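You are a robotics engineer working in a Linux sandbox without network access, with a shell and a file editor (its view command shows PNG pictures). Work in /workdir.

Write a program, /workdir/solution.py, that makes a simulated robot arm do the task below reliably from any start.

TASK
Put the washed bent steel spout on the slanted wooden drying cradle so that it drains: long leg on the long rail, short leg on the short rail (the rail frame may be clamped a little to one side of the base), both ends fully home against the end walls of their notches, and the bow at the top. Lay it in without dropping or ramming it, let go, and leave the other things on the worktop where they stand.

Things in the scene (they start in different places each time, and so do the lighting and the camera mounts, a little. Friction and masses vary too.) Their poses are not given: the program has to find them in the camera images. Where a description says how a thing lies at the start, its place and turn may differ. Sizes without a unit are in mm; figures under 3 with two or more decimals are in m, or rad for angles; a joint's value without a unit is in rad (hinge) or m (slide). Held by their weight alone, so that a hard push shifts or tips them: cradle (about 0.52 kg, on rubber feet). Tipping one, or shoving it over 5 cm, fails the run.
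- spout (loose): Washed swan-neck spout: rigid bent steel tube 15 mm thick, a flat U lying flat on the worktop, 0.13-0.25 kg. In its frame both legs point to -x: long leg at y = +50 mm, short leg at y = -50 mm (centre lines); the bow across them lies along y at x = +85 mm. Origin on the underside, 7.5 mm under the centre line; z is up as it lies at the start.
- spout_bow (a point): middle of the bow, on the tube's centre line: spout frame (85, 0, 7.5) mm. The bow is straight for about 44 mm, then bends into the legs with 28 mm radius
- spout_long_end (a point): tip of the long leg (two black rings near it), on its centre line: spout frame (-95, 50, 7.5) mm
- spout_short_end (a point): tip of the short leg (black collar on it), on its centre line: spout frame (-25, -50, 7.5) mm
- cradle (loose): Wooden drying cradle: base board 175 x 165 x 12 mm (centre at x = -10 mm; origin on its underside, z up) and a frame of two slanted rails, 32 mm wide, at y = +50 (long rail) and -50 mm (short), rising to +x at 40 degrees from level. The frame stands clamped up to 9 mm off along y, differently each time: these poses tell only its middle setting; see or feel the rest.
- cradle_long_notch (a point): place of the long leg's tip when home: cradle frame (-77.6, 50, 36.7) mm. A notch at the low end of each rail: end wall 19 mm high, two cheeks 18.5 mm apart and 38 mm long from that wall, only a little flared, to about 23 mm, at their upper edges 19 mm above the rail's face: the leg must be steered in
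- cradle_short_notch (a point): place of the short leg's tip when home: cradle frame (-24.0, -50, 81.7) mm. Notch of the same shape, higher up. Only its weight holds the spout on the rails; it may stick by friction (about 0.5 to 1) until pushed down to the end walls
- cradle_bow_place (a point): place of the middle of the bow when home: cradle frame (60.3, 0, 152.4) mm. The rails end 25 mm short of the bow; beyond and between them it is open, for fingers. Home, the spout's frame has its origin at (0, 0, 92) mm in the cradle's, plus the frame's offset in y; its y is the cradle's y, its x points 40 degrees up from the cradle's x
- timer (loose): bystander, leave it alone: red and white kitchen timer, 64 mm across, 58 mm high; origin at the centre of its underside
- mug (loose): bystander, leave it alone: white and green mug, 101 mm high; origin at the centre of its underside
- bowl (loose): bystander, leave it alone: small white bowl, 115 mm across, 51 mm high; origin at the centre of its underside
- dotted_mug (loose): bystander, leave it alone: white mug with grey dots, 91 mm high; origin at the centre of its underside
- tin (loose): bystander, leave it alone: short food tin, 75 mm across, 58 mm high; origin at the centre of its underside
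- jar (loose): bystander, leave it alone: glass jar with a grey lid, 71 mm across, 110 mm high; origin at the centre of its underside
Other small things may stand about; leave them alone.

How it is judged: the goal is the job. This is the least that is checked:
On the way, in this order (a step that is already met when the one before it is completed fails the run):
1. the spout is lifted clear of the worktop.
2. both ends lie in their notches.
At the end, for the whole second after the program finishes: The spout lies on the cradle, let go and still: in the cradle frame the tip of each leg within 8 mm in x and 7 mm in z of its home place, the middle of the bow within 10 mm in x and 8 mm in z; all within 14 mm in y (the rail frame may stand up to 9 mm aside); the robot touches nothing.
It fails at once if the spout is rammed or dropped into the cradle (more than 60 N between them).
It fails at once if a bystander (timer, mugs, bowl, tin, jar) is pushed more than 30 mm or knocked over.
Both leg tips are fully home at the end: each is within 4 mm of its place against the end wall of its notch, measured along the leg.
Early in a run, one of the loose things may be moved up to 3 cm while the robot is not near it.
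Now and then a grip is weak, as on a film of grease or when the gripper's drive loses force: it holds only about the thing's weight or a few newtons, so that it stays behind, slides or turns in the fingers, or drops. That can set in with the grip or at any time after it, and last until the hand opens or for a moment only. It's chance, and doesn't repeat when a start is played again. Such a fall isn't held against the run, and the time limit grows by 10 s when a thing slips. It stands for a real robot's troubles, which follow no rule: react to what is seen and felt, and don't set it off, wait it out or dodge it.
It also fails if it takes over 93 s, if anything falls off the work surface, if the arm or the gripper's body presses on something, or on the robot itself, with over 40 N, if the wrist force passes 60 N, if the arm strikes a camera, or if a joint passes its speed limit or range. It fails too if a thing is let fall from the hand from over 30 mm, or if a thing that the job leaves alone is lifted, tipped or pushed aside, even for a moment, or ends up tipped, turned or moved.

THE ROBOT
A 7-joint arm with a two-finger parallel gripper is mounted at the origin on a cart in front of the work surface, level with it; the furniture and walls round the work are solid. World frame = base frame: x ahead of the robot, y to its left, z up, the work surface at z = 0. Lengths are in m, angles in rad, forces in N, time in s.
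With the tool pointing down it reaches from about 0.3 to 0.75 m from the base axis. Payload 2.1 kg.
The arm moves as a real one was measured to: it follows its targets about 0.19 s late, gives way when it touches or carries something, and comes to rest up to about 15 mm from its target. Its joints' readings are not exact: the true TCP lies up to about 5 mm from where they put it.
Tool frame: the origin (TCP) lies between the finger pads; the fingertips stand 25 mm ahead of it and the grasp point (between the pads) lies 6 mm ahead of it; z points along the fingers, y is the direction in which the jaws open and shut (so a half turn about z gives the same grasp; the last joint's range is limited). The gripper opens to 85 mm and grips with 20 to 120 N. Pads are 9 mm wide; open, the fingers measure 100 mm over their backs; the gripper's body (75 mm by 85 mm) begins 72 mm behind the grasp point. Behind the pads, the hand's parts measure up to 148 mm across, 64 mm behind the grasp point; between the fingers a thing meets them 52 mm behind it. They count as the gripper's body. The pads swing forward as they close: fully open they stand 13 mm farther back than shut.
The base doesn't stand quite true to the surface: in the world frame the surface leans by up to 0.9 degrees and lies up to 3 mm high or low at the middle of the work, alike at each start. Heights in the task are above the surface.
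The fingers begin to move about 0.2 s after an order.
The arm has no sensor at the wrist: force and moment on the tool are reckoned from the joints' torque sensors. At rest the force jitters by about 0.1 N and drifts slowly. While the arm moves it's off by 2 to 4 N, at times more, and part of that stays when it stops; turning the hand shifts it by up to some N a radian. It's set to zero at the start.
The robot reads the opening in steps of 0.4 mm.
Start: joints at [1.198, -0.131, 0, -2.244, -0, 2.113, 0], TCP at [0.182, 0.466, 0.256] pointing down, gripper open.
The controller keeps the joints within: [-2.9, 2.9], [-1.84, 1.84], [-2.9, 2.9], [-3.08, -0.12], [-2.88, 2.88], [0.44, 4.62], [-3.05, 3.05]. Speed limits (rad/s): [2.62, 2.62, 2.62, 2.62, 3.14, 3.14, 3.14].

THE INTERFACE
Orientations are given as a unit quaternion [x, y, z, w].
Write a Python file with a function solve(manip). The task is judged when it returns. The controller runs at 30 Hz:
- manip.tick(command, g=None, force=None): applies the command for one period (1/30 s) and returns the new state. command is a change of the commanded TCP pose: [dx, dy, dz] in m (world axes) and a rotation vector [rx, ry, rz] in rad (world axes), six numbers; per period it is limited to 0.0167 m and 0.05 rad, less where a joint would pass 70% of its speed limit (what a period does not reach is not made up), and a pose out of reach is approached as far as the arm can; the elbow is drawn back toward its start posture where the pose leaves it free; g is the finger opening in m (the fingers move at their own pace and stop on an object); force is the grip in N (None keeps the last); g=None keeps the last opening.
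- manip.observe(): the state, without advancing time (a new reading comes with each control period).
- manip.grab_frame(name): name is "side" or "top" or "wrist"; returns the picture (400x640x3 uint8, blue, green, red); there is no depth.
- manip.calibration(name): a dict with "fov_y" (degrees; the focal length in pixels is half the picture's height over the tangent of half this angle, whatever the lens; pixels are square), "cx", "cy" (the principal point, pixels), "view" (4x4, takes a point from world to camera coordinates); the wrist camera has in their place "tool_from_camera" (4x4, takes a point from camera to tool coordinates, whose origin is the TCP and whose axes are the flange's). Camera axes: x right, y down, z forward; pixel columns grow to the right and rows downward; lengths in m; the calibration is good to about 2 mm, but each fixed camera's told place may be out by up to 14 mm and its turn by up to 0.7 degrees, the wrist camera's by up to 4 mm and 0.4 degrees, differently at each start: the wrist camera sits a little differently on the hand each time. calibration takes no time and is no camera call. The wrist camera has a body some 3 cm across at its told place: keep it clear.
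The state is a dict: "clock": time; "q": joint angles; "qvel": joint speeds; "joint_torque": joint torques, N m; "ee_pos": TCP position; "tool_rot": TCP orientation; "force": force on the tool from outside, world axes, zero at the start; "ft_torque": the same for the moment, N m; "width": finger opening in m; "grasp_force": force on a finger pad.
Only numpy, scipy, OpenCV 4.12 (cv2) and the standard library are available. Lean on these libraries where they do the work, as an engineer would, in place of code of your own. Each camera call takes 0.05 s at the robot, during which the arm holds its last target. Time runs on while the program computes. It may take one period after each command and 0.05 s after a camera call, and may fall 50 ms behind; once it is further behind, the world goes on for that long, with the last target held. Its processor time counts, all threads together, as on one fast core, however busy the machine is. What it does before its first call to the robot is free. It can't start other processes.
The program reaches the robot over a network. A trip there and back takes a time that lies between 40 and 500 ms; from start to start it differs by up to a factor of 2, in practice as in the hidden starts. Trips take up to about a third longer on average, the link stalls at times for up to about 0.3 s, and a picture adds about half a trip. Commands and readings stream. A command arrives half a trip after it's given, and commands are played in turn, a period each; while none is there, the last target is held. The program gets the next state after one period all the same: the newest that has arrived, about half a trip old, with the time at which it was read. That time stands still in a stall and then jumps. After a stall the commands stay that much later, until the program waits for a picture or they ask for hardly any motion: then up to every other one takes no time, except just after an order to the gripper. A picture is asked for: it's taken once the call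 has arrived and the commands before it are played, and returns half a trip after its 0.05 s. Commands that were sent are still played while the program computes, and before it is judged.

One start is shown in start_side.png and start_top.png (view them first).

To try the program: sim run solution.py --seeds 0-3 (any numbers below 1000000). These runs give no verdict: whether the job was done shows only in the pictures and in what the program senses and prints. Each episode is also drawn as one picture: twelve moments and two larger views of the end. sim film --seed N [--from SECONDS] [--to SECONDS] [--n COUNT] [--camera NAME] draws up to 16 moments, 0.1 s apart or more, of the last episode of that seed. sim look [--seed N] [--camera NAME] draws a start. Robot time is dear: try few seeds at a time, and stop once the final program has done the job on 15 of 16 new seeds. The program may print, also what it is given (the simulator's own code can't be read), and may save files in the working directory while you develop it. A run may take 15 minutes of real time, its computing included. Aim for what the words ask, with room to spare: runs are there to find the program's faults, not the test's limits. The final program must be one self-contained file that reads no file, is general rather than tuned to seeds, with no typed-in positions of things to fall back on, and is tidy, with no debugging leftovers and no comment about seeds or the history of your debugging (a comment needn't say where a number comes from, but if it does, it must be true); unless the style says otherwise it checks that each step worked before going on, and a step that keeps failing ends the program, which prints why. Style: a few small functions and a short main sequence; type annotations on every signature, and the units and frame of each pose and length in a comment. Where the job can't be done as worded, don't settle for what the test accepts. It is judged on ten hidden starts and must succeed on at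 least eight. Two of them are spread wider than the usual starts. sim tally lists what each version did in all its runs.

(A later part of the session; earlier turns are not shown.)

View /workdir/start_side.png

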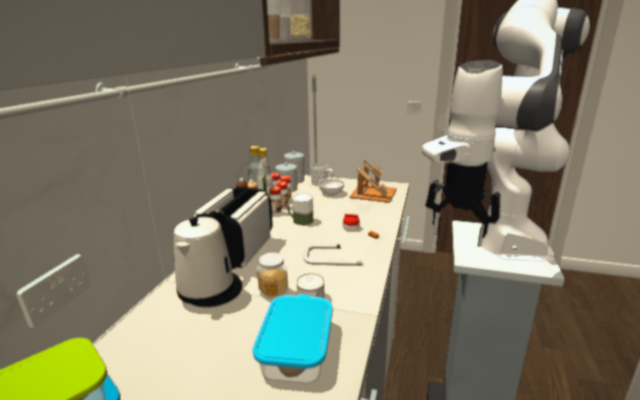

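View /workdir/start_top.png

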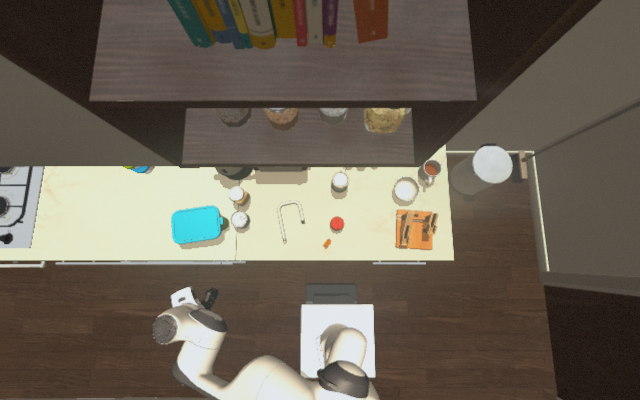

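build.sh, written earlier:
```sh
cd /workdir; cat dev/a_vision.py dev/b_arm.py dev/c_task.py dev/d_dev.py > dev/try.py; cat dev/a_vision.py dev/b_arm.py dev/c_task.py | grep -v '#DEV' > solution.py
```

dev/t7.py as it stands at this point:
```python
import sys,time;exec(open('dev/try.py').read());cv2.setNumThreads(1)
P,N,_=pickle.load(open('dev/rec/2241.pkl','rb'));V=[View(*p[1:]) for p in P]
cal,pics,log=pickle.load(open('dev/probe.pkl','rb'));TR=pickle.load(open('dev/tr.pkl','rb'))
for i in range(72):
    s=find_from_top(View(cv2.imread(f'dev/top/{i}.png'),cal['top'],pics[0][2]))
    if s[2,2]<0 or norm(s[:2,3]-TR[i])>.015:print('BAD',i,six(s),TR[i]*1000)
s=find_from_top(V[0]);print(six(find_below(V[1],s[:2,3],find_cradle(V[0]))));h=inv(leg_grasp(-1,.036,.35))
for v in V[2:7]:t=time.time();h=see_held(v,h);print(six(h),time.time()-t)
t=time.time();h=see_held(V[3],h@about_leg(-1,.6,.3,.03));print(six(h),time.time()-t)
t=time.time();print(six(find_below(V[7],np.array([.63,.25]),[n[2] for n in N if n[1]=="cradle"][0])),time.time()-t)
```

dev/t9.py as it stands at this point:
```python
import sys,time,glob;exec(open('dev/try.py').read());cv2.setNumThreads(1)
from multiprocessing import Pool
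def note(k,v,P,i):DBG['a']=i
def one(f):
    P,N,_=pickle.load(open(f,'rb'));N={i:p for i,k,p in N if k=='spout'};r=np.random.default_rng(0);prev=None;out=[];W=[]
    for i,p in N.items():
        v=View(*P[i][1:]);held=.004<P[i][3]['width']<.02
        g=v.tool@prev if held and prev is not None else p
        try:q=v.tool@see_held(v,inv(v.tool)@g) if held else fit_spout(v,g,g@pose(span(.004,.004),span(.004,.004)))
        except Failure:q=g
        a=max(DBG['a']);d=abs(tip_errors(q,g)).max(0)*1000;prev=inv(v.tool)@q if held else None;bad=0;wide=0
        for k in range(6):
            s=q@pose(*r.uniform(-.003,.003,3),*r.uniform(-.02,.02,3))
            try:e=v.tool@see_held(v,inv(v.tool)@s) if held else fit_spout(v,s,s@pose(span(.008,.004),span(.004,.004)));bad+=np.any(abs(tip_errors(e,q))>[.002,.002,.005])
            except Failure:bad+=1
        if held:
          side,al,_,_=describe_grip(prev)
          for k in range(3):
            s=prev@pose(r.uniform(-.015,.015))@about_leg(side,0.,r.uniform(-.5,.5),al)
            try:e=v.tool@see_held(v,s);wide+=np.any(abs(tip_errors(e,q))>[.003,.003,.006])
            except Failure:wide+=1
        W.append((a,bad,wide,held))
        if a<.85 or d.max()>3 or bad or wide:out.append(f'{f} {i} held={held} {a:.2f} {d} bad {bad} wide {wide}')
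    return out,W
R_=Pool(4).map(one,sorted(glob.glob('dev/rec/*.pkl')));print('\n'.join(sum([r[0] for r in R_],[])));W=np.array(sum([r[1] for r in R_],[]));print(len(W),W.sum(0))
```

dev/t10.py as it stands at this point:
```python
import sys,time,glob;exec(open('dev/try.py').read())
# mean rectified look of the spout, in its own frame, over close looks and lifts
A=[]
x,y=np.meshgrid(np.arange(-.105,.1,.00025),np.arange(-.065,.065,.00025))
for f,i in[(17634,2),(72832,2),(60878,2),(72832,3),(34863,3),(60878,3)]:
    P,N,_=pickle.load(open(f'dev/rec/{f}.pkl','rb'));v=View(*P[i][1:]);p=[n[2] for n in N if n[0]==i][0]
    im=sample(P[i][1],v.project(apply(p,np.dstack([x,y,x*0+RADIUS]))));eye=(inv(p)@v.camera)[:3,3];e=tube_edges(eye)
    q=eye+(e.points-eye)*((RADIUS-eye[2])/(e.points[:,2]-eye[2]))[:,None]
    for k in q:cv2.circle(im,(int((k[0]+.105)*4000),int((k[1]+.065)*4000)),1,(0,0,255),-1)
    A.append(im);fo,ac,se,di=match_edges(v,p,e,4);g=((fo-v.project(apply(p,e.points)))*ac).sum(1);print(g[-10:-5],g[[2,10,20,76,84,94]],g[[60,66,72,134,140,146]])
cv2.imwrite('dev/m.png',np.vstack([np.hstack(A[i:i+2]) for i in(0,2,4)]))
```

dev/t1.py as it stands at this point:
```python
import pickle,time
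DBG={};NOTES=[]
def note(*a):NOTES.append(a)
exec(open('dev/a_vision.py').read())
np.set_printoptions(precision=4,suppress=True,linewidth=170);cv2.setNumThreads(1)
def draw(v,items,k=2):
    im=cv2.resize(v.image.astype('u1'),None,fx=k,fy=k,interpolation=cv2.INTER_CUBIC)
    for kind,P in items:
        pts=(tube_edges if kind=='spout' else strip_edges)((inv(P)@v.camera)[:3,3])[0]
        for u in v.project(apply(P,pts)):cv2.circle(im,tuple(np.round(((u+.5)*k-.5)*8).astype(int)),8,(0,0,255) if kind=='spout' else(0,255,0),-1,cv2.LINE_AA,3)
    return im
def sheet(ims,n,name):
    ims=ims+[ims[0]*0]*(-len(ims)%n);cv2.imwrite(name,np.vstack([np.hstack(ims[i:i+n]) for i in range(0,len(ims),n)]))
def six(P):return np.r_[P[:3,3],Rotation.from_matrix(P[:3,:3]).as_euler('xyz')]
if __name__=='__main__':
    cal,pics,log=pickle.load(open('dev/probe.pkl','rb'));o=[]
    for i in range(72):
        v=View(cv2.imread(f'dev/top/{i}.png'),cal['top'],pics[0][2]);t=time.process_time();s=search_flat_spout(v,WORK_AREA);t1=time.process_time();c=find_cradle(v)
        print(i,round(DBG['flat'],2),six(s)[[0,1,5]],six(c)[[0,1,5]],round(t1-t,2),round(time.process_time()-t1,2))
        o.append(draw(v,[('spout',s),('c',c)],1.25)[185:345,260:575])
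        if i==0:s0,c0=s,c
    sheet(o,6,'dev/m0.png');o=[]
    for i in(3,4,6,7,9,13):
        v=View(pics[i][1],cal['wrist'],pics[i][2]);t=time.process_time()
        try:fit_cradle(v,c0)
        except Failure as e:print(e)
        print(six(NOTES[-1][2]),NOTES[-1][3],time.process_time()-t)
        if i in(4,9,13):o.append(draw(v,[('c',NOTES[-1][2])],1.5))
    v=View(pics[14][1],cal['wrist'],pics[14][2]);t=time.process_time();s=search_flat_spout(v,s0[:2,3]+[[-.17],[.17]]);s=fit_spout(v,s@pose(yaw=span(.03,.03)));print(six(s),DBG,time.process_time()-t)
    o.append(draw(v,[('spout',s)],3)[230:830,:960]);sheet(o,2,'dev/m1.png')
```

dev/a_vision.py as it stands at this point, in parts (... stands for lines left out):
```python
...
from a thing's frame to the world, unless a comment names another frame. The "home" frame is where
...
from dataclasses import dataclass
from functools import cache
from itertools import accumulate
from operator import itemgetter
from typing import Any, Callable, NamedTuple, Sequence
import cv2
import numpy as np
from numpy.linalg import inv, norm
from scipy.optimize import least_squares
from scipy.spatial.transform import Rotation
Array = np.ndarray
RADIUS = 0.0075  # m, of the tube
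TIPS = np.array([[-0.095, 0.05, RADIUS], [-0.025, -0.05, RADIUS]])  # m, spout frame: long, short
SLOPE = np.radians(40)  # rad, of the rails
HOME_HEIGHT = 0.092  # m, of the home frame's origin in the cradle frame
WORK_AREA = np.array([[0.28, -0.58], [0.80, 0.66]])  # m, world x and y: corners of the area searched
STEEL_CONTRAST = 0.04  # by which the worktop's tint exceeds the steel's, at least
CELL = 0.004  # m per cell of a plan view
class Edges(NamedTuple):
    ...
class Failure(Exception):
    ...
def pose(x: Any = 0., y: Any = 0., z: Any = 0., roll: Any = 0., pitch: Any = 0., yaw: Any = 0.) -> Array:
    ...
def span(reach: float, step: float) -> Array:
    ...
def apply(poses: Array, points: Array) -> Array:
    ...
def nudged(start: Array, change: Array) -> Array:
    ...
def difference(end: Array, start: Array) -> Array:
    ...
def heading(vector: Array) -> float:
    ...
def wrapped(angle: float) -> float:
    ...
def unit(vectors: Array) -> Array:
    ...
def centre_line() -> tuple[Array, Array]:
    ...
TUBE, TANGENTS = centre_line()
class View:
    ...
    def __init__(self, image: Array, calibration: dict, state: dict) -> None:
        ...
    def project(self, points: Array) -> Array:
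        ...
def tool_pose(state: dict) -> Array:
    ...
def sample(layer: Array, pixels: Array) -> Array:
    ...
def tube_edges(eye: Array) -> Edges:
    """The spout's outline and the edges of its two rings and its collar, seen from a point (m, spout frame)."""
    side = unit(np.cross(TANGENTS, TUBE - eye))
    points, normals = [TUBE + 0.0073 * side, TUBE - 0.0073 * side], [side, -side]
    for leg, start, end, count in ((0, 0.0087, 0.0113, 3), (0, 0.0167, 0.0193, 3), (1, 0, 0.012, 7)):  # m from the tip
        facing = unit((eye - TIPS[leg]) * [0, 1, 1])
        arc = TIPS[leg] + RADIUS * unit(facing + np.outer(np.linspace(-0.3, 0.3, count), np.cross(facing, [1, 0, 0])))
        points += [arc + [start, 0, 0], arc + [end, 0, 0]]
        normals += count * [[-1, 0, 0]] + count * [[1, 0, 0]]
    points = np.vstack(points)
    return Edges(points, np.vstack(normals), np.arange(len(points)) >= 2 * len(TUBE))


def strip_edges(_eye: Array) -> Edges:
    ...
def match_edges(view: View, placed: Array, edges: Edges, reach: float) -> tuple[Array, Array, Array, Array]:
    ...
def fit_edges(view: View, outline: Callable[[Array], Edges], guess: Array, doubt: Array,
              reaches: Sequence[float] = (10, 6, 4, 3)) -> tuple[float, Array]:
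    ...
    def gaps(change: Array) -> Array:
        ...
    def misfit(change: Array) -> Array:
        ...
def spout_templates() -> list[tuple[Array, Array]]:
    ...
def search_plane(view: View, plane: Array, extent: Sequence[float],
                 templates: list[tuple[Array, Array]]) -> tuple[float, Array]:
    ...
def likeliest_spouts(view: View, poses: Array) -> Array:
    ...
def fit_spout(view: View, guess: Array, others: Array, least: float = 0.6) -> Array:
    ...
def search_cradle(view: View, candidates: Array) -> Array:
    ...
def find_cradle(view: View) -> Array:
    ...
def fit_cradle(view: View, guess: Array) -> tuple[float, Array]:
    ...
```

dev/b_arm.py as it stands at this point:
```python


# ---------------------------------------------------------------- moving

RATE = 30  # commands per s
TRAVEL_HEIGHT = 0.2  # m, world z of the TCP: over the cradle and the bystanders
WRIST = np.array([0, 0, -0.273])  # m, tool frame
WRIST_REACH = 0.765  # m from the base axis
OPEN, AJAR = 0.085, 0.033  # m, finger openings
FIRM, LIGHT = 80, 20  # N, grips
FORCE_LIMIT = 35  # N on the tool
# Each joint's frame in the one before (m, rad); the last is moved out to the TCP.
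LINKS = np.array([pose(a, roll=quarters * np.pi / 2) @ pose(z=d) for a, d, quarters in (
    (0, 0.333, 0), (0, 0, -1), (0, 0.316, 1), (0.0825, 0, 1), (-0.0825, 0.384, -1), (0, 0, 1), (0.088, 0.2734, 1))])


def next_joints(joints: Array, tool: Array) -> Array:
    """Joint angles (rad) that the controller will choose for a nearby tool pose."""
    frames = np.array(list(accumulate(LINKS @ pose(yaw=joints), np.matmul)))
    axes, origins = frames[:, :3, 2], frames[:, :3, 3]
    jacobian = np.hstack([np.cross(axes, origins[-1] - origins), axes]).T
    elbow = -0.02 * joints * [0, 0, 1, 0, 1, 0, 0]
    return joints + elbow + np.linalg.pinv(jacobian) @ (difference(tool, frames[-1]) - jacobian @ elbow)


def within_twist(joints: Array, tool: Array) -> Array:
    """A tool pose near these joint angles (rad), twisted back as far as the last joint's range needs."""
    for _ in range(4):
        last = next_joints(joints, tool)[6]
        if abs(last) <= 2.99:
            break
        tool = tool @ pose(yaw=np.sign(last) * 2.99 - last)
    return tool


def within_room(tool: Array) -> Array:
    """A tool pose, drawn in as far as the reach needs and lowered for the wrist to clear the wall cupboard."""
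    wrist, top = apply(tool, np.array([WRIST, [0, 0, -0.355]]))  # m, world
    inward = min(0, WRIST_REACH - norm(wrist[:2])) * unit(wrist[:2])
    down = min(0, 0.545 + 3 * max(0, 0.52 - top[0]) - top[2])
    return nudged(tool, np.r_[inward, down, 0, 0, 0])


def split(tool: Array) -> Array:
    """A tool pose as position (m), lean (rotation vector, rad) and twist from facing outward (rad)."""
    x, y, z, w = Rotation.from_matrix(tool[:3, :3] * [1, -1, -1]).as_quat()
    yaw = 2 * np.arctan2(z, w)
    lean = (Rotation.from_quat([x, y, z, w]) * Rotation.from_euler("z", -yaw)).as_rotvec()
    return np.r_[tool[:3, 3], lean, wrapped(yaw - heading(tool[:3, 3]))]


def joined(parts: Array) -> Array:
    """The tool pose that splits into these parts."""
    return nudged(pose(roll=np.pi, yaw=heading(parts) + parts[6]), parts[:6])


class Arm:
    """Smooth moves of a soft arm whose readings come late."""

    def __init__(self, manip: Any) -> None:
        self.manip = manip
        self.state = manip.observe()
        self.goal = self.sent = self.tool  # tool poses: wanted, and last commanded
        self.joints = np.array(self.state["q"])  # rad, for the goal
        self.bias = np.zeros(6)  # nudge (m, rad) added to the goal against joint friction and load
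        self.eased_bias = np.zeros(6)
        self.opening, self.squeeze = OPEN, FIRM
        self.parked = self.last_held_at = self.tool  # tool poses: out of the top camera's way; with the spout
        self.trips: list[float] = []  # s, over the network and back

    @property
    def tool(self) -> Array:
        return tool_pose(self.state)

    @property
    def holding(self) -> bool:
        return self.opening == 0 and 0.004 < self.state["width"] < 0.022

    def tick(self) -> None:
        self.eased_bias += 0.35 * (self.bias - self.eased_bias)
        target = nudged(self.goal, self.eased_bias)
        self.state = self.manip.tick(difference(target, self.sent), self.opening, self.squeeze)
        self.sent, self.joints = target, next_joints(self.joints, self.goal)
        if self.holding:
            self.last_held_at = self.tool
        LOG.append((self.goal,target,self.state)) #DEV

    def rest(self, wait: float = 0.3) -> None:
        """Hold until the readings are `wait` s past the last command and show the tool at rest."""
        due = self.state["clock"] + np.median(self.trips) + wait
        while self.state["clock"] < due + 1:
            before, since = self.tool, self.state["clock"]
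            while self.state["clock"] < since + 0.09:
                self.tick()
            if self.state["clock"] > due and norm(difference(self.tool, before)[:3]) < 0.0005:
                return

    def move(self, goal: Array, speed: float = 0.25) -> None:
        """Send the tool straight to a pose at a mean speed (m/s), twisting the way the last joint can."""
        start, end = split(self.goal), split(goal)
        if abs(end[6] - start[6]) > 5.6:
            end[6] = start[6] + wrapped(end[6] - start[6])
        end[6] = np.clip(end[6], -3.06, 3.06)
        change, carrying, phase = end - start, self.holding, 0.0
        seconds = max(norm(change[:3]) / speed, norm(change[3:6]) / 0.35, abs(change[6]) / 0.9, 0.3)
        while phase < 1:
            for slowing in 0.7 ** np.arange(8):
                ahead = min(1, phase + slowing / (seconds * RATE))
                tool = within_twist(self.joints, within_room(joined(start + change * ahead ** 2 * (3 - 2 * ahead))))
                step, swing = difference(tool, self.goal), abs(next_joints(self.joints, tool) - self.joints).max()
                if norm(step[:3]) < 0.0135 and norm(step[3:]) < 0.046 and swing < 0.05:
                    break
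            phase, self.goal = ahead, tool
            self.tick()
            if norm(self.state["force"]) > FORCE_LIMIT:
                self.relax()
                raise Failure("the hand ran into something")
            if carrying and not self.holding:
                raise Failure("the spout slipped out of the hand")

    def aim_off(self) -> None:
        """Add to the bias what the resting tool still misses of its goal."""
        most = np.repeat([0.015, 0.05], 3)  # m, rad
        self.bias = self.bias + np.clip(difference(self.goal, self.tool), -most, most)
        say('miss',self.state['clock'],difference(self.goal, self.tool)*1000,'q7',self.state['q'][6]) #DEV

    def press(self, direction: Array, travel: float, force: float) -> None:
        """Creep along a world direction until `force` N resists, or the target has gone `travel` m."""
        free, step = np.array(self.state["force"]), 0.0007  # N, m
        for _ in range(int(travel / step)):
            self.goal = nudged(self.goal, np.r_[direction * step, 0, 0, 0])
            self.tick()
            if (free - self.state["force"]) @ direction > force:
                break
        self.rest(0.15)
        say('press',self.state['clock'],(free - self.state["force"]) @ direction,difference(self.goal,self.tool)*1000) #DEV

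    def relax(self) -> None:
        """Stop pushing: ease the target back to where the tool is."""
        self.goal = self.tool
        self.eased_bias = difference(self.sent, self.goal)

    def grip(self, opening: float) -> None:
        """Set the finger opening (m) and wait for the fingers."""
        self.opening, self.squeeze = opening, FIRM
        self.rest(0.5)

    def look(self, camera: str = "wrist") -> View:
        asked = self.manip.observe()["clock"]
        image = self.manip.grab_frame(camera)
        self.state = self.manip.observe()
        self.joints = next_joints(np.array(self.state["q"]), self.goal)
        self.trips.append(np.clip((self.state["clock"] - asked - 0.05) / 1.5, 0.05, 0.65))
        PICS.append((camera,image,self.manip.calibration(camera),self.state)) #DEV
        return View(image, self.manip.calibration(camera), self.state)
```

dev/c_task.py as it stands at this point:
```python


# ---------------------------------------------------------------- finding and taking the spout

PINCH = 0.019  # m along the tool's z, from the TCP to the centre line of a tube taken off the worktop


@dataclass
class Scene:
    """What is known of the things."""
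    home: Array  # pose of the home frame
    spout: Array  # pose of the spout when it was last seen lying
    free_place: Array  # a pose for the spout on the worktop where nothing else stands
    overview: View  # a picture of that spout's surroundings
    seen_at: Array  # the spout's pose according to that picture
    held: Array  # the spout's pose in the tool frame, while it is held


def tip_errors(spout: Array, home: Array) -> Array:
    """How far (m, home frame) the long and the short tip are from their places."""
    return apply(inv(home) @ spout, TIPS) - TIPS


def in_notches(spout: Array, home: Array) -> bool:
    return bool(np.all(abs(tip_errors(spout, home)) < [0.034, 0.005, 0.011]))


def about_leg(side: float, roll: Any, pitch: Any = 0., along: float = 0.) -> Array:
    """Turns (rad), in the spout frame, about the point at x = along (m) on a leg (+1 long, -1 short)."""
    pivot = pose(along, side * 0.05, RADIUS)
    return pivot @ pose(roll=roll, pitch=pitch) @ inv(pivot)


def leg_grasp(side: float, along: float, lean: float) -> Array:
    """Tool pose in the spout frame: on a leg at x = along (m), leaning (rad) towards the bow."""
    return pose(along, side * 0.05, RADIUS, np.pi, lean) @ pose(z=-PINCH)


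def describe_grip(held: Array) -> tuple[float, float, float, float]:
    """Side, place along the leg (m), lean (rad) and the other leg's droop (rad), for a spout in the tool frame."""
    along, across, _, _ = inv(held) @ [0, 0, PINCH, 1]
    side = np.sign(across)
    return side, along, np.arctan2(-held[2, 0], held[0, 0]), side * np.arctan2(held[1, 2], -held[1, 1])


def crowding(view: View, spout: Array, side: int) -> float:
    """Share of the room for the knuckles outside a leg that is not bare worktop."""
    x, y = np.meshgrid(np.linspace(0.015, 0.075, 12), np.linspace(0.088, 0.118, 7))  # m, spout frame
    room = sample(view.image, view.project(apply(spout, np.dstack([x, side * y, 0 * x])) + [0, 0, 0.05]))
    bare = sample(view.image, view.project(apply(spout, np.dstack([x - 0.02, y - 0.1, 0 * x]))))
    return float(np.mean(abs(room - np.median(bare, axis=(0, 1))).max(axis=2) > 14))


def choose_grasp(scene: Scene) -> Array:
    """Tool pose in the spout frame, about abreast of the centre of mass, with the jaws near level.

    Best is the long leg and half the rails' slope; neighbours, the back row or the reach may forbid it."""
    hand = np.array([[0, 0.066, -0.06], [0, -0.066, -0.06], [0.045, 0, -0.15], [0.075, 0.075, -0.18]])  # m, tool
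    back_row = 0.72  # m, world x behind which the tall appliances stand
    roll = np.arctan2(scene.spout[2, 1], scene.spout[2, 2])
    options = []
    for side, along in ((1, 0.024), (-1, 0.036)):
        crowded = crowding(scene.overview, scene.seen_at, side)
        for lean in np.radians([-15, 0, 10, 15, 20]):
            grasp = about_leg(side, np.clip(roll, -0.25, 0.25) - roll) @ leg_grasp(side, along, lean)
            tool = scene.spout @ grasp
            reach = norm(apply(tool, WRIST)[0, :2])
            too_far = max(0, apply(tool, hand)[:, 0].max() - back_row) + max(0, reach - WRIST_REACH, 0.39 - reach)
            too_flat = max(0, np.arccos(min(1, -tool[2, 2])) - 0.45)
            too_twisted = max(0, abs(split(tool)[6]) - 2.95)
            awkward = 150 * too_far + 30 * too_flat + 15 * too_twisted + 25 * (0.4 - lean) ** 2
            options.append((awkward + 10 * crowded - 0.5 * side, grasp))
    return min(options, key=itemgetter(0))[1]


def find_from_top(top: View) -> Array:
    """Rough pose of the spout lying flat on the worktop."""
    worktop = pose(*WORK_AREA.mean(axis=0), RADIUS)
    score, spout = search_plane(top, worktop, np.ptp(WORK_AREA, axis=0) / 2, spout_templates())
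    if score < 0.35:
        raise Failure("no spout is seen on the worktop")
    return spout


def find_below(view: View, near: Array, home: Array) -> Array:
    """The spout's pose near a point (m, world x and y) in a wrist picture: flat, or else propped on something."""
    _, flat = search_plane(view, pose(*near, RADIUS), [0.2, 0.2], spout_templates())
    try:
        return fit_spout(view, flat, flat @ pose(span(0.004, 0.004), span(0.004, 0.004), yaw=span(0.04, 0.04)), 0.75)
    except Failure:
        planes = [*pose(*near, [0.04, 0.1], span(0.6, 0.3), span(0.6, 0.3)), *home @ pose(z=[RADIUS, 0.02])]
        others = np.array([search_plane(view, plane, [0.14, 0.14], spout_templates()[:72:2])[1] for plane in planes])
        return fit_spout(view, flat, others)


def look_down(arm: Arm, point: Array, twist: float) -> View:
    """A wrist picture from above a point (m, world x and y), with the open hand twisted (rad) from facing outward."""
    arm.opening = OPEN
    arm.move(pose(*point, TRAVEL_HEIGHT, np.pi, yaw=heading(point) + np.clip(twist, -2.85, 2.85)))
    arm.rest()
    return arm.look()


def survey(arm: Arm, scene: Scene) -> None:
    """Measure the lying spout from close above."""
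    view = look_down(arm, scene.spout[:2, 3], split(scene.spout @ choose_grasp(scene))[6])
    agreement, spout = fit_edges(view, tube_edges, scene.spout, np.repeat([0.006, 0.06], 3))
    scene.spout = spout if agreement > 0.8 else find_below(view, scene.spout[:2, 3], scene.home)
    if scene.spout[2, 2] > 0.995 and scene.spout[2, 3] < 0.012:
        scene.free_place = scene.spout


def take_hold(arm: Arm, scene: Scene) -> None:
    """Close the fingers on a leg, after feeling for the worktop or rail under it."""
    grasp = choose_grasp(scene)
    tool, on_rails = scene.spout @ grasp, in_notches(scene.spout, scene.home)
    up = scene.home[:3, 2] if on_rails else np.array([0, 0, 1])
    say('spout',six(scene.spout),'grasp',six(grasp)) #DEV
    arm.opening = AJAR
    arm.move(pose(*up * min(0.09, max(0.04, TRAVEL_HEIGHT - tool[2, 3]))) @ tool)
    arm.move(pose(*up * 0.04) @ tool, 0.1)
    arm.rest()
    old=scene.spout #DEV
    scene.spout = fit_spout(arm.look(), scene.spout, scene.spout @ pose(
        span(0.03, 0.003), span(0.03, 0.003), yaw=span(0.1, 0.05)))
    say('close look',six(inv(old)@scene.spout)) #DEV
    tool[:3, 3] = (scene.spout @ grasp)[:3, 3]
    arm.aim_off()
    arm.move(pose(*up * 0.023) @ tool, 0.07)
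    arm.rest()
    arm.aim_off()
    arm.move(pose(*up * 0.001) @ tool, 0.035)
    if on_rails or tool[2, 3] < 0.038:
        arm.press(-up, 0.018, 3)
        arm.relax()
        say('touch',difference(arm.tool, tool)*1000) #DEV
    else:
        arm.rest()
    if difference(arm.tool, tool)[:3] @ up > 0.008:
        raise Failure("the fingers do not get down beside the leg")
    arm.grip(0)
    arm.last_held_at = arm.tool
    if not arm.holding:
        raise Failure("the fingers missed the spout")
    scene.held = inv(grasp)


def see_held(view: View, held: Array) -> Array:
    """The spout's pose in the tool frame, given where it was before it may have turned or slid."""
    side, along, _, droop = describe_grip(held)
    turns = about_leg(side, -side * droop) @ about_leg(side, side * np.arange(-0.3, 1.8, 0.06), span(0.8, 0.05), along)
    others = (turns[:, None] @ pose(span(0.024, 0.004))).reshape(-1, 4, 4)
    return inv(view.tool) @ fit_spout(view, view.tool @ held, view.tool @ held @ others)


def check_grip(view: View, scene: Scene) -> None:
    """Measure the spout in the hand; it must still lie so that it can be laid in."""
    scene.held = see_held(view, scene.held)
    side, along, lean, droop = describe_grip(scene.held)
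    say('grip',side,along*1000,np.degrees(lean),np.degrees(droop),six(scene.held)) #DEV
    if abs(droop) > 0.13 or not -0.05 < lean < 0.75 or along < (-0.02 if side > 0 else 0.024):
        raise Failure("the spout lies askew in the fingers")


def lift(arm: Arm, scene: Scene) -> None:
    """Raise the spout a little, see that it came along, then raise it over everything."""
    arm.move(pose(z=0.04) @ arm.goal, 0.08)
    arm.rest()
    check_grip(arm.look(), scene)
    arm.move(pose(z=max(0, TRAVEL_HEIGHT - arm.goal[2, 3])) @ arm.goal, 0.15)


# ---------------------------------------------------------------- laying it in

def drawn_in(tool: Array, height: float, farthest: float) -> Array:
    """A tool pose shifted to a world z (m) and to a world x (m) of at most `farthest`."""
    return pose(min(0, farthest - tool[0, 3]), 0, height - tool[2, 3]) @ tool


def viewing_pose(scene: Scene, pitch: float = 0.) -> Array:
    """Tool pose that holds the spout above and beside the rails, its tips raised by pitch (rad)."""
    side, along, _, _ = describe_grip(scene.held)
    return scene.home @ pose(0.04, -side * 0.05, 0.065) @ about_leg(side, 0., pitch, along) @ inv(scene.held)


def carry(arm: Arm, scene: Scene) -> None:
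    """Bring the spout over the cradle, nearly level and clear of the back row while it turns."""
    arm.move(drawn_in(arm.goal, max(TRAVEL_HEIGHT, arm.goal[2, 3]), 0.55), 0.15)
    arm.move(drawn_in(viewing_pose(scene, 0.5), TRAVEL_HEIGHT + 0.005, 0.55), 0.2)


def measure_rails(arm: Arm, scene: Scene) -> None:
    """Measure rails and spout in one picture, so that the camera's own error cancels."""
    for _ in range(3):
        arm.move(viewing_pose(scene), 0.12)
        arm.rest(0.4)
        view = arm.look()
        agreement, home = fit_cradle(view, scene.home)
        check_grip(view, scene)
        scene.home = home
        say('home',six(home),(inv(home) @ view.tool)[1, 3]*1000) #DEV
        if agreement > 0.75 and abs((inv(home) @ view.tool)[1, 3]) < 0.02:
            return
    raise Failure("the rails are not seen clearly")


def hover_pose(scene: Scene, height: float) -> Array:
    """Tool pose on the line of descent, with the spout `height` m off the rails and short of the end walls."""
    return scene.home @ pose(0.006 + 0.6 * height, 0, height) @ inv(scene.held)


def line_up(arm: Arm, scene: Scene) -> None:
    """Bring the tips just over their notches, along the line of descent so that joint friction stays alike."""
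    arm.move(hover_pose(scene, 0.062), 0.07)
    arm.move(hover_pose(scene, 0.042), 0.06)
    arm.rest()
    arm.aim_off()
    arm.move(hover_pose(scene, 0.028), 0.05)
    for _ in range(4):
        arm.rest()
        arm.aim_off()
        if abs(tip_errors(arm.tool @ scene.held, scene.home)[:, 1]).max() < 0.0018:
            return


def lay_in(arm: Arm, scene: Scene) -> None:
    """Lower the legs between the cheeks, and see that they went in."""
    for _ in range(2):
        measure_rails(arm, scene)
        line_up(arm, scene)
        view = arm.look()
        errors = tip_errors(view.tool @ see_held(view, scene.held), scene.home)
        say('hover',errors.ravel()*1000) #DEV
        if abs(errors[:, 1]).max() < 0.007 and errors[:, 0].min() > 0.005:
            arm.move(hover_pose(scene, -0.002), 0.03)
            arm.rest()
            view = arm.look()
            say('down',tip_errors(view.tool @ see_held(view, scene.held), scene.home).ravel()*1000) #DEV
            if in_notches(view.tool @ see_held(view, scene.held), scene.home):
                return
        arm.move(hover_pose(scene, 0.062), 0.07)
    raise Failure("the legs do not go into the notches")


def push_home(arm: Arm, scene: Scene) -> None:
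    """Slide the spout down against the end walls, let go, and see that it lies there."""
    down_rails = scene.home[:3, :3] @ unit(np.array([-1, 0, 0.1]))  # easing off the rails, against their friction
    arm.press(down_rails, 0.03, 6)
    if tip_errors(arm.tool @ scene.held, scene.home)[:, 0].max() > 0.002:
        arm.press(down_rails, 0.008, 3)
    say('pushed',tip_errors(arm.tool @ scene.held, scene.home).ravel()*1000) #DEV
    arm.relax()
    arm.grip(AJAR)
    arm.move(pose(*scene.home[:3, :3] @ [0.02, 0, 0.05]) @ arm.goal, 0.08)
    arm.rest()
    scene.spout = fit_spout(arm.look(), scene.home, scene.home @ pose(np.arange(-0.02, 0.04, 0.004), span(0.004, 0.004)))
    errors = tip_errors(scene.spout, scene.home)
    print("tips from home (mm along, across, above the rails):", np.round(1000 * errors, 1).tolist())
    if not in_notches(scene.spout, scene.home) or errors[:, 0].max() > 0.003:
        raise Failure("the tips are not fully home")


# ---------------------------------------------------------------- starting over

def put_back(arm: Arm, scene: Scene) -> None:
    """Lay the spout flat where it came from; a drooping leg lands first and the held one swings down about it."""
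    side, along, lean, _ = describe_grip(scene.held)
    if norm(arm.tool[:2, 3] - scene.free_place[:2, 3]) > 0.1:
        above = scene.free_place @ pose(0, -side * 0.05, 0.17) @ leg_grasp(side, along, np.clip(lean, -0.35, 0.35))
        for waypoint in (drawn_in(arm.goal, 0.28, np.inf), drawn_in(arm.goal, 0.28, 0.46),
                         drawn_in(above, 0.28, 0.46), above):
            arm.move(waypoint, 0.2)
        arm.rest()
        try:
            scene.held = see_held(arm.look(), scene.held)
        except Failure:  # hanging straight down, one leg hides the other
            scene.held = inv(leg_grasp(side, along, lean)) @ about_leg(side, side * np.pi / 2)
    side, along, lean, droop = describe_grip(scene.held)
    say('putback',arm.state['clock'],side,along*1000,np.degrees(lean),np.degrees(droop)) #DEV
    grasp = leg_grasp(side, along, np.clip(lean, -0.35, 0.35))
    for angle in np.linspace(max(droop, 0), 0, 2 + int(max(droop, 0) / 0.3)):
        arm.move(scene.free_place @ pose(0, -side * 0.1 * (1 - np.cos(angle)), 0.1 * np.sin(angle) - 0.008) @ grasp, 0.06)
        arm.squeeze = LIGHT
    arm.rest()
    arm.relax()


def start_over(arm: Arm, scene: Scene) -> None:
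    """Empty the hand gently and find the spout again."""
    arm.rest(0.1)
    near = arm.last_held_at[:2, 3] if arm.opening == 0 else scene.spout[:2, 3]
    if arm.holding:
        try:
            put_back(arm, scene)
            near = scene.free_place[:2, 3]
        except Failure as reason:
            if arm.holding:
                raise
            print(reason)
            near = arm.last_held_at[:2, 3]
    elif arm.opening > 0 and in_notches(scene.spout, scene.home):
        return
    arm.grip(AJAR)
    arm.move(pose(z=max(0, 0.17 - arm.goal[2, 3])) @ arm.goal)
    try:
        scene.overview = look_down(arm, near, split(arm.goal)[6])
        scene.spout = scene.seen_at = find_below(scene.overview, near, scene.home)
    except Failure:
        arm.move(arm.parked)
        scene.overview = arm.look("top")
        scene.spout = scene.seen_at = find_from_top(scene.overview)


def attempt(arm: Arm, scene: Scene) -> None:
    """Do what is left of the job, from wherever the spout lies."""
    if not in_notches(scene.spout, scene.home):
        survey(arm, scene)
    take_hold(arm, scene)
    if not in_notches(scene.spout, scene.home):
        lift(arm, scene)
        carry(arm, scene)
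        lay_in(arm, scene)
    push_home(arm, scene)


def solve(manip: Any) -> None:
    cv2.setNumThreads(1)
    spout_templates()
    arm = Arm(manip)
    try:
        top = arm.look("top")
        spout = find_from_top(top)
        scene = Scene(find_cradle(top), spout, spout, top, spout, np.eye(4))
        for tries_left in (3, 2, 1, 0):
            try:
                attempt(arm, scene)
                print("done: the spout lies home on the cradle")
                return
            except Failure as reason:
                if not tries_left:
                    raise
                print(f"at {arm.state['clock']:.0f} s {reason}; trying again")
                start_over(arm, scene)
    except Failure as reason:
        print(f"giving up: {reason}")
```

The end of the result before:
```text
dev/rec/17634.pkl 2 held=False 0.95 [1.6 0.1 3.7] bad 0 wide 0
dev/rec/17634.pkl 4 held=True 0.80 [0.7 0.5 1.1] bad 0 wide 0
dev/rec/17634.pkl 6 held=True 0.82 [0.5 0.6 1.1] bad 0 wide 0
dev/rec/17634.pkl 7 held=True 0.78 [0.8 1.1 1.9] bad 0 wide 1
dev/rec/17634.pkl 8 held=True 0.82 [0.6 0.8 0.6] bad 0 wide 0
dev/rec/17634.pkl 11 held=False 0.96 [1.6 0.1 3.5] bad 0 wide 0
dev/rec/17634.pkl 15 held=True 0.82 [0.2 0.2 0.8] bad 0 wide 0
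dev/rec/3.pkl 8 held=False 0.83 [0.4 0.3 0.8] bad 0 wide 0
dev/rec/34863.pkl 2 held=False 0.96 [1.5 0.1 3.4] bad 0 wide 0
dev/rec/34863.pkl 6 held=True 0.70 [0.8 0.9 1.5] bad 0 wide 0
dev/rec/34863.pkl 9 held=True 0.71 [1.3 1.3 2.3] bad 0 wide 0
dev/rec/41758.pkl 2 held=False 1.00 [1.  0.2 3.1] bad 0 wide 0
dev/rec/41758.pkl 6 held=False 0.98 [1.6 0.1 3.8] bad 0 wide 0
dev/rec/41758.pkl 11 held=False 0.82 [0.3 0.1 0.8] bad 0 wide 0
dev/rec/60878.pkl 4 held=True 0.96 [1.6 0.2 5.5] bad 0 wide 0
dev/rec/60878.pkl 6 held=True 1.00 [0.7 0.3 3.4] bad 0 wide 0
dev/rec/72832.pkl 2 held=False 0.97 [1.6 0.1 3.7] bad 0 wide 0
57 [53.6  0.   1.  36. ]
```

```bash
cd /workdir; cat > dev/t11.py <<'E'
import sys,time,glob;exec(open('dev/try.py').read())
for f in sorted(glob.glob('dev/rec/*.pkl')):
    P,N,L=pickle.load(open(f,'rb'));last=-99;o=[]
    for g,t,s in L:
        if abs(s['grasp_force']-last)>7:last=s['grasp_force'];o.append((round(s['clock'],1),round(last),round(s['width']*1000,1)))
    print(f,o)
    v=View(*P[1][1:]);p=[n[2] for n in N if n[0]==1][0]
    def bare(eye):
        e=tube_edges(eye);return Edges(*[a[~e.black] for a in e])
    p=fit_edges(v,bare,pose(*p[:3,3],yaw=heading(p[:3,0])),np.array([.006]*3+[.005,.005,.06]))[1]
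    e=tube_edges((inv(p)@v.camera)[:3,3]);fo,ac,se,di=match_edges(v,p,e,3);g=((fo-v.project(apply(p,e.points)))*ac).sum(1)[e.black]
    print('   ',six(p),np.array([k.mean() for k in np.split(g,[3,6,9,12,19])]))
E
python3 dev/t11.py
```

```text
dev/rec/17634.pkl [(0.7, 0, 85.3), (12.8, 46, 11.3), (12.8, 80, 9.5), (43.0, 39, 12.1), (43.1, 0, 16.5), (56.7, 80, 9.5), (75.4, 0, 19.0)]
    [443.6 340.    3.4   0.   -0.  -80.4] [-0.4  0.8 -0.5  0.7 -1.7  1. ]
dev/rec/3.pkl [(0.6, 0, 85.3), (8.8, 9, 32.9), (10.0, 1, 17.2), (23.1, 16, 13.5), (23.1, 77, 9.5), (23.4, 43, 11.7), (24.1, 84, 9.2), (41.5, 29, 12.8), (41.5, 1, 17.6)]
    [581.3 254.3   5.3  -0.   -0.   69.9] [-1.2  1.5 -1.   1.5 -3.   2.6]
dev/rec/34863.pkl [(0.6, 0, 85.3), (13.9, 62, 10.6), (13.9, 80, 9.5), (14.2, 27, 12.8), (15.1, 84, 9.2), (43.4, 27, 12.8), (43.5, 0, 17.6)]
Traceback (most recent call last):
  File "/workdir/dev/t11.py", line 7, in <module>
    v=View(*P[1][1:]);p=[n[2] for n in N if n[0]==1][0]
                        ~~~~~~~~~~~~~~~~~~~~~~~~~~~~^^^
IndexError: list index out of range
```

```bash
cd /workdir; sed -i 's/p=\[n\[2\] for n in N if n\[0\]==1\]\[0\]/p=N[0][2]/' dev/t11.py; python3 dev/t11.py | tail -8;  python3 - <<'E'
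import pickle,numpy as np
np.set_printoptions(precision=1,suppress=True)
for f,a,b in((34863,13.5,15.5),(41758,11,13.4)):
  P,N,LOG=pickle.load(open(f'dev/rec/{f}.pkl','rb'))
  for g,t,s in LOG[::2]:
    if a<s['clock']<b: print(round(s['clock'],2),g[:3,3]*1000,s['ee_pos']*1000,s['force'],round(s['width'],4),round(s['grasp_force']))
E
```

```text
dev/rec/34863.pkl [(0.6, 0, 85.3), (13.9, 62, 10.6), (13.9, 80, 9.5), (14.2, 27, 12.8), (15.1, 84, 9.2), (43.4, 27, 12.8), (43.5, 0, 17.6)]
    [ 546.6 -152.9    4.6    0.1    0.  -154.4] [-1.3  1.2 -1.3  1.1 -3.   1.8]
dev/rec/41758.pkl [(0.6, 0, 85.3), (11.3, 16, 13.5), (11.3, 46, 11.3), (11.4, 80, 9.5), (12.0, 19, 13.2), (16.5, 49, 11.0), (16.6, 83, 9.2), (16.8, 12, 13.9), (16.8, 0, 18.7), (29.4, 16, 13.5), (29.4, 77, 9.5), (47.8, 8, 14.3), (47.8, 0, 19.0)]
    [581.3 254.5   5.1  -0.   -0.   69.7] [-1.   1.3 -0.8  1.3 -3.   3. ]
dev/rec/60878.pkl [(0.5, 0, 85.3), (11.2, 16, 13.5), (11.3, 77, 9.5), (29.8, 69, 9.9), (29.8, 7, 14.3), (29.8, 0, 16.5)]
    [629.1 152.    3.1  -0.   -0.  -94.1] [-2.7  2.6 -2.4  2.4  0.7  2.1]
dev/rec/72832.pkl [(0.5, 0, 85.3), (12.1, 31, 12.4), (12.1, 80, 9.5), (30.3, 40, 12.1), (30.3, 0, 16.5)]
    [ 565.3 -244.2    1.5    0.1   -0.   -45.3] [-0.8  0.5 -0.7  0.6 -1.3  1. ]
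13.53 [ 539.1 -209.3   23.6] [ 539.  -209.3   23.6] [-15.8   3.2   8.3] 0.0329 5
13.6 [ 539.1 -209.3   23.6] [ 539.1 -209.3   23.6] [-15.5   3.4   7.9] 0.0329 5
13.65 [ 539.1 -209.3   23.6] [ 539.1 -209.3   23.8] [-14.6   2.7   5.1] 0.0329 3
13.68 [ 539.1 -209.3   23.6] [ 539.1 -209.4   23.8] [-14.1   2.8   4. ] 0.0329 3
13.74 [ 539.1 -209.3   23.6] [ 539.2 -209.3   24. ] [-11.    3.7   1. ] 0.0315 2
13.86 [ 539.1 -209.3   23.6] [ 540.5 -207.4   24.8] [-11.2   2.4   4.1] 0.0146 3
13.93 [ 539.1 -209.3   23.6] [ 541.  -207.3   25.2] [-10.6   1.2  -0.6] 0.0095 80
13.94 [ 539.1 -209.3   23.6] [ 541.  -207.3   25.2] [-10.7   1.7  -0.3] 0.0095 80
14.01 [ 539.1 -209.3   23.6] [ 541.  -207.4   25.3] [-10.4   1.4  -0.7] 0.0095 80
14.07 [ 539.1 -209.3   23.6] [ 541.1 -207.5   25.4] [-9.2  1.5 -1.2] 0.0095 79
14.18 [ 539.1 -209.3   25.6] [ 540.9 -208.4   25.2] [-9.1  3.2  0.1] 0.0128 27
14.22 [ 539.1 -209.3   30.7] [ 540.9 -208.7   25.2] [-9.4  2.4 -2.4] 0.0128 27
14.28 [ 539.1 -209.3   37.7] [ 540.8 -209.1   25.2] [-9.3  2.3 -2.1] 0.0128 27
14.35 [ 539.1 -209.3   45.6] [ 540.8 -209.3   25.2] [-9.6  2.7 -1.8] 0.0128 27
14.46 [ 539.1 -209.3   53.3] [ 540.8 -209.5   25.2] [-9.6  3.  -1.3] 0.0128 27
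14.53 [ 539.1 -209.3   59.5] [ 540.8 -209.5   25.2] [-9.5  3.2 -1.2] 0.0128 27
14.59 [ 539.1 -209.3   63.1] [ 540.9 -209.5   25.2] [-9.4  3.  -1.2] 0.0128 27
14.66 [ 539.1 -209.3   63.6] [ 540.9 -209.6   25.2] [-9.4  3.2 -0.9] 0.0128 27
14.72 [ 539.1 -209.3   63.6] [ 541.  -209.6   25.2] [-9.4  3.1 -1.7] 0.0124 29
14.79 [ 539.1 -209.3   63.6] [ 541.  -209.7   25.2] [-9.   2.8 -2.5] 0.0124 29
14.81 [ 539.1 -209.3   63.6] [ 541.  -209.7   25.3] [-8.9  2.8 -2.5] 0.0124 29
14.83 [ 539.1 -209.3   63.6] [ 541.  -209.8   25.3] [-8.8  2.9 -2.5] 0.0124 29
14.9 [ 539.1 -209.3   63.6] [ 541.  -210.    25.3] [-8.6  2.3 -2.5] 0.0124 29
15.06 [ 539.1 -209.3   63.6] [ 543.  -211.7   29.9] [-9.1  1.6 -3.6] 0.0124 29
15.1 [ 539.1 -209.3   63.6] [ 544.4 -212.7   33.1] [-9.2  1.9 -4. ] 0.0124 29
15.12 [ 539.1 -209.3   63.6] [ 545.3 -213.3   35.3] [-8.8  2.4 -5.2] 0.0092 84
15.19 [ 539.1 -209.3   63.6] [ 547.6 -214.2   41.7] [-8.9  2.2 -4.3] 0.0092 84
15.28 [ 539.1 -209.3   63.6] [ 550.  -214.6   49.5] [-8.5  1.5 -2.1] 0.0092 84
15.34 [ 539.1 -209.3   63.6] [ 551.1 -214.8   54.1] [-9.4  2.3 -1.9] 0.0092 84
15.45 [ 539.1 -209.3   63.6] [ 551.1 -214.9   57.6] [-8.6  2.1 -2.5] 0.0092 84
11.03 [523.2 300.5  26. ] [523.2 300.5  26. ] [-2.  -1.3  4.6] 0.0329 3
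11.08 [523.2 300.5  26. ] [523.2 300.5  26. ] [-1.8 -1.2  4.6] 0.0329 3
11.15 [523.2 300.5  26. ] [523.2 300.5  26.1] [-1.9 -1.6  2.8] 0.0329 2
11.22 [523.2 300.5  26. ] [523.6 300.5  26.6] [-0.9 -1.7  2.2] 0.0271 2
11.29 [523.2 300.5  26. ] [523.8 300.6  27.1] [-1.3 -0.7 -0. ] 0.0172 1
11.33 [523.2 300.5  26. ] [524.  300.7  27.3] [-1.6 -0.4  2. ] 0.0113 46
11.4 [523.2 300.5  26. ] [524.1 300.8  27.6] [-0.9 -0.4 -0.9] 0.0095 80
11.44 [523.2 300.5  26. ] [524.1 300.7  27.6] [-1.1 -0.3 -1.8] 0.0095 80
11.48 [523.2 300.5  26. ] [524.1 300.8  27.6] [-1.3 -0.4 -1.8] 0.0095 80
11.55 [523.2 300.5  27.9] [524.1 300.8  27.6] [-1.1 -0.4 -1.7] 0.0095 80
11.7 [523.2 300.5  33. ] [524.1 300.8  27.6] [-1.2 -0.2 -1.6] 0.0095 80
11.75 [523.2 300.5  40.1] [524.1 300.7  27.6] [-1.2 -0.2 -1.7] 0.0095 80
11.82 [523.2 300.5  48. ] [524.1 300.8  27.6] [-1.3 -0.2 -1.7] 0.0095 80
11.83 [523.2 300.5  55.6] [524.1 300.8  27.6] [-1.3 -0.2 -1.6] 0.0095 80
11.89 [523.2 300.5  61.8] [524.1 300.8  27.6] [-1.2 -0.1 -1.7] 0.0095 80
11.99 [523.2 300.5  65.5] [524.1 300.8  27.6] [-1.  -0.3  0.3] 0.0095 80
12.06 [523.2 300.5  66. ] [524.  300.7  27.5] [-1.2 -0.5 -2.9] 0.0132 19
12.18 [523.2 300.5  66. ] [524.2 300.9  28.1] [-0.2 -0.6 -3.1] 0.0132 19
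12.24 [523.2 300.5  66. ] [525.  301.6  30.1] [-0.4 -1.4 -3.8] 0.0132 19
12.31 [523.2 300.5  66. ] [526.4 302.7  33.6] [-0.6 -1.2 -3.6] 0.0132 18
12.38 [523.2 300.5  66. ] [528.1 304.1  38.4] [-0.  -0.7 -2. ] 0.0132 18
12.45 [523.2 300.5  66. ] [529.  304.8  43.6] [ 0.  -0.2 -3.7] 0.0132 18
12.52 [523.2 300.5  66. ] [529.6 305.2  49.3] [-0.4 -0.3 -2.9] 0.0132 18
12.58 [523.2 300.5  66. ] [530.1 305.5  54.6] [ 0.7 -0.5 -3. ] 0.0132 18
12.65 [523.2 300.5  66. ] [530.5 305.8  58.4] [-0.4 -1.5 -2.6] 0.0132 17
12.72 [523.2 300.5  66. ] [530.8 306.   60.5] [-0.7 -1.1 -2.6] 0.0132 17
12.73 [523.2 300.5  66. ] [530.9 306.1  60.8] [-0.6 -1.4 -2.5] 0.0132 17
12.8 [523.2 300.5  66. ] [530.9 306.1  61.1] [-0.7 -0.8 -2.3] 0.0132 17
12.9 [523.2 300.5  66. ] [530.4 305.7  60.6] [-0.6 -0.  -3.3] 0.0132 17
12.97 [523.2 300.5  66. ] [530.  305.4  60.3] [ 0.5 -0.8 -3.7] 0.0132 17
13.04 [523.2 300.5  66. ] [529.8 305.2  60.1] [-0.  -0.3 -3.4] 0.0132 17
13.11 [523.2 300.5  66. ] [529.7 305.2  60. ] [-0.1 -0.2 -3.3] 0.0132 17
```

```bash
cd /workdir; python3 - <<'E'
s=open('dev/a_vision.py').read()
s=s.replace('(1, 0, 0.012, 7)','(1, 0.0007, 0.0127, 7)')
open('dev/a_vision.py','w').write(s)
s=open('dev/b_arm.py').read()
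s=s.replace('''speed: float = 0.25) -> None:
        """Send the tool straight to a pose at a mean speed (m/s), twisting the way the last joint can."""''','''speed: float = 0.25, wary: bool = False) -> bool:
        """Send the tool straight to a pose at a mean speed (m/s), twisting the way the last joint can.

        A wary move stops short, and returns False, when the grip is felt to fade."""''')
s=s.replace('''        change, carrying, phase = end - start, self.holding, 0.0
''','''        change, phase = end - start, 0.0
        carrying, pad_force = self.holding, self.state["grasp_force"]
''').replace('''out of the hand")
''','''out of the hand")
            if wary and self.state["grasp_force"] < pad_force - 15:
                return False
        return True
''')
open('dev/b_arm.py','w').write(s)
s=open('dev/c_task.py').read()
s=s.replace('''def lift(''','''def carry_to(arm: Arm, scene: Scene, goal: Array, speed: float) -> None:
    """Move the loaded tool to a pose (speed in m/s); if the grip fades, stop and see what became of the spout."""
    while not arm.move(goal, speed, wary=True):
        arm.rest()
        check_grip(arm, arm.look(), scene)


def lift(''')
s=s.replace('''def check_grip(view: View, scene: Scene) -> None:
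    """Measure the spout in the hand; it must still lie so that it can be laid in."""
''','''def check_grip(arm: Arm, view: View, scene: Scene) -> None:
    """Measure the spout in the hand; it must still lie so that it can be laid in."""
    if not arm.holding:
        raise Failure("the spout slipped out of the hand")
''').replace('check_grip(arm.look(), scene)','check_grip(arm, arm.look(), scene)').replace('check_grip(view, scene)','check_grip(arm, view, scene)')
s=s.replace('arm.move(pose(z=max(0, TRAVEL_HEIGHT - arm','carry_to(arm, scene, pose(z=max(0, TRAVEL_HEIGHT - arm').replace('    arm.move(drawn_in(','    carry_to(arm, scene, drawn_in(')
a=s.index('def lay_in');b=s.index('def push_home')
s=s[:a]+'''def lower(arm: Arm, scene: Scene) -> None:
    """See that the tips are over the notches, lower them between the cheeks, and see that they went in."""
    view = arm.look()
    errors = tip_errors(view.tool @ see_held(view, scene.held), scene.home)
    say('hover',errors.ravel()*1000) #DEV
    if abs(errors[:, 1]).max() > 0.007 or errors[:, 0].min() < 0.005:
        raise Failure("the tips are not over the notches")
    arm.move(hover_pose(scene, -0.002), 0.03)
    arm.rest()
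    view = arm.look()
    spout = view.tool @ see_held(view, scene.held)
    say('down',tip_errors(spout, scene.home).ravel()*1000) #DEV
    if not in_notches(spout, scene.home):
        raise Failure("the legs did not go into the notches")


def lay_in(arm: Arm, scene: Scene) -> None:
    """Steer both legs into their notches, backing off for a second try if need be."""
    for last_try in (False, True):
        measure_rails(arm, scene)
        line_up(arm, scene)
        try:
            return lower(arm, scene)
        except Failure as reason:
            if last_try or not arm.holding:
                raise
            print(f"{reason}; backing off")
            arm.move(hover_pose(scene, 0.062), 0.07)
            arm.rest()
            check_grip(arm, arm.look(), scene)


'''+s[b:]
open('dev/c_task.py','w').write(s)
E
cat > dev/inject.py <<'E'

_s2=solve
def solve(manip):
    st={'n':None}
    f=globals()[WHERE]
    def hook(*a):
        if st['n'] is None:st['n']=-DELAY
        return f(*a)
    globals()[WHERE]=hook
    class W:
        def __getattr__(s,k):return getattr(manip,k)
        def tick(s,c,g,force):
            if st['n'] is not None:
                st['n']+=1
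                if 0<st['n']<=TICKS and g==0:g=GAP
            return manip.tick(c,g,force)
    _s2(W())
E
cat > dev/inj.sh <<'E'
cd /workdir; (cat dev/try.py dev/inject.py; echo "WHERE,DELAY,TICKS,GAP='$2',$3,$4,$5") > dev/try_inj.py; sim run dev/try_inj.py --seeds $1 | grep -v -e '^    miss' -e '^    press' -e touch
E
sh dev/build.sh; sh dev/inj.sh 8 carry 35 20 0.0145; sh dev/inj.sh 9 measure_rails 50 20 0.0145
```

```text
seed 8: ran (64.23 s, 1.86 s of it while the program computed)
  peaks (forces smoothed over 0.04 s; joint_speed as a share of its limit): {'wrist_N': 28.37, 'joint_speed': 0.39}
  printed:
      see 1 spout 1.00 1.00
    spout [ 572.6  -59.8    2.9    1.     1.2 -108.6] grasp [ 30.5  50.   25.4 180.   20.    0. ]
      see 2 spout 1.00 1.00
    close look [-1.6 -1.7 -1.  -0.6 -0.3 -0.1]
      see 3 spout 1.00 1.00
    grip 1.0 24.62 20.718 -0.038 [ -21.1   50.8   33.8 -179.9   20.7    0.4]
    at 20 s the spout slipped out of the hand; trying again
      see 5 spout 0.69 0.69 0.69 0.69 0.69 0.69 0.69 0.69 0.69
      see 5 spout 0.69 0.69 0.69 0.08 0.20 0.69 0.14 0.20 0.69
    spout [448.6  60.    2.5   0.    0.6   7.5] grasp [ 30.5  50.   25.4 180.   20.    0. ]
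      see 7 spout 0.96 0.82
    close look [-0.7  0.4 -1.8 -0.8 -0.4 -0.1]
    at 32 s the fingers do not get down beside the leg; trying again
      see 8 spout 1.00 1.00
    spout [448.2  60.4   2.5  -0.    0.8   7.6] grasp [ 42.5 -50.   25.4 180.   20.    0. ]
      see 10 spout 0.99 0.99
    close look [ 0.7 -0.3 -3.7  1.2 -1.4  0. ]
      see 11 spout 0.98 0.98
    grip -1.0 36.239 21.567 -0.863 [ -31.   -49.    39.4 -179.2   21.6   -0.1]
      see 12 cradle 1.00
      see 12 spout 0.98 0.98
    grip -1.0 37.026 22.02 -2.585 [ -31.2  -49.    41.  -177.5   22.    -0.2]
    home [526.2 209.3  96.    0.2 -40.2  -7.5] -9.252
      see 13 spout 1.00 1.00
    hover [23.4 -0.2 28.2 23.6 -0.1 29.2]
      see 14 spout 0.88 0.88
    down [ 7.4 -0.8  2.1  7.5 -0.7  1.2]
    pushed [-0.4  0.8 -5.8 -0.8  0.6 -4.1]
      see 15 spout 0.90 0.89
    tips from home (mm along, across, above the rails): [[0.6, 1.2, 1.3], [0.4, 1.2, -3.0]]
    done: the spout lies home on the cradle
    dev/rec/17898.pkl
seed 8 drawn, picture: /workdir/pics/film_14_8.png
1 run
seed 9: ran (67.0 s, 0.76 s of it while the program computed)
  peaks (forces smoothed over 0.04 s; joint_speed as a share of its limit): {'wrist_N': 19.18, 'joint_speed': 0.42}
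  printed:
      see 1 spout 0.99 0.99
    spout [481.1 183.5   3.4   1.    1.4 -55.4] grasp [ 30.5  50.   25.4 180.   20.    0. ]
      see 2 spout 0.99 0.98
    close look [-0.6 -0.7 -0.2  0.3 -1.5  0. ]
      see 3 spout 1.00 1.00
    grip 1.0 25.619 21.272 0.285 [ -21.9   48.1   33.5 -179.7   21.3    0.1]
      see 4 cradle 1.00
      see 4 spout 0.30 0.47 0.70 0.57 0.30 0.68 0.57 0.28 0.70
    grip 1.0 26.214 20.26 11.79 [ -22.    43.6   43.8 -166.8   20.2    4.1]
    at 20 s the spout lies askew in the fingers; trying again
      see 5 spout 0.92 0.91
    putback 26.958 1.0 26.054 20.348 10.925
      see 6 spout 0.98 0.99
    spout [479.4 182.5   4.    1.9   1.6 -58.3] grasp [ 42.5 -50.   25.4 180.   20.    0. ]
      see 8 spout 1.00 0.99
    close look [ 1.7 -0.2 -2.9 -0.1 -1.5  0.1]
      see 9 spout 1.00 1.00
    grip -1.0 35.603 22.201 0.588 [-30.  -51.4  41.4 179.1  22.2  -0.7]
      see 10 cradle 1.00
      see 10 spout 0.92 0.92
    grip -1.0 36.158 22.363 -0.06 [-30.4 -51.4  42.1 179.7  22.4  -0.9]
    home [ 620.9 -178.6   95.1   -0.1  -40.    18.1] -0.622
      see 11 spout 0.94 0.94
    hover [23.2 -0.9 27.8 24.1 -0.3 30.3]
      see 12 spout 0.84 0.84
    down [ 4.8 -1.1  1.7  5.5 -0.6  3.2]
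    pushed [-1.4 -4.  -4.2 -0.2 -3.2 -2.9]
      see 13 spout 0.97 0.97
    tips from home (mm along, across, above the rails): [[0.7, -1.8, -0.0], [0.5, -1.9, -1.7]]
    done: the spout lies home on the cradle
    dev/rec/26465.pkl
seed 9 drawn, picture: /workdir/pics/film_15_9.png
1 run
```

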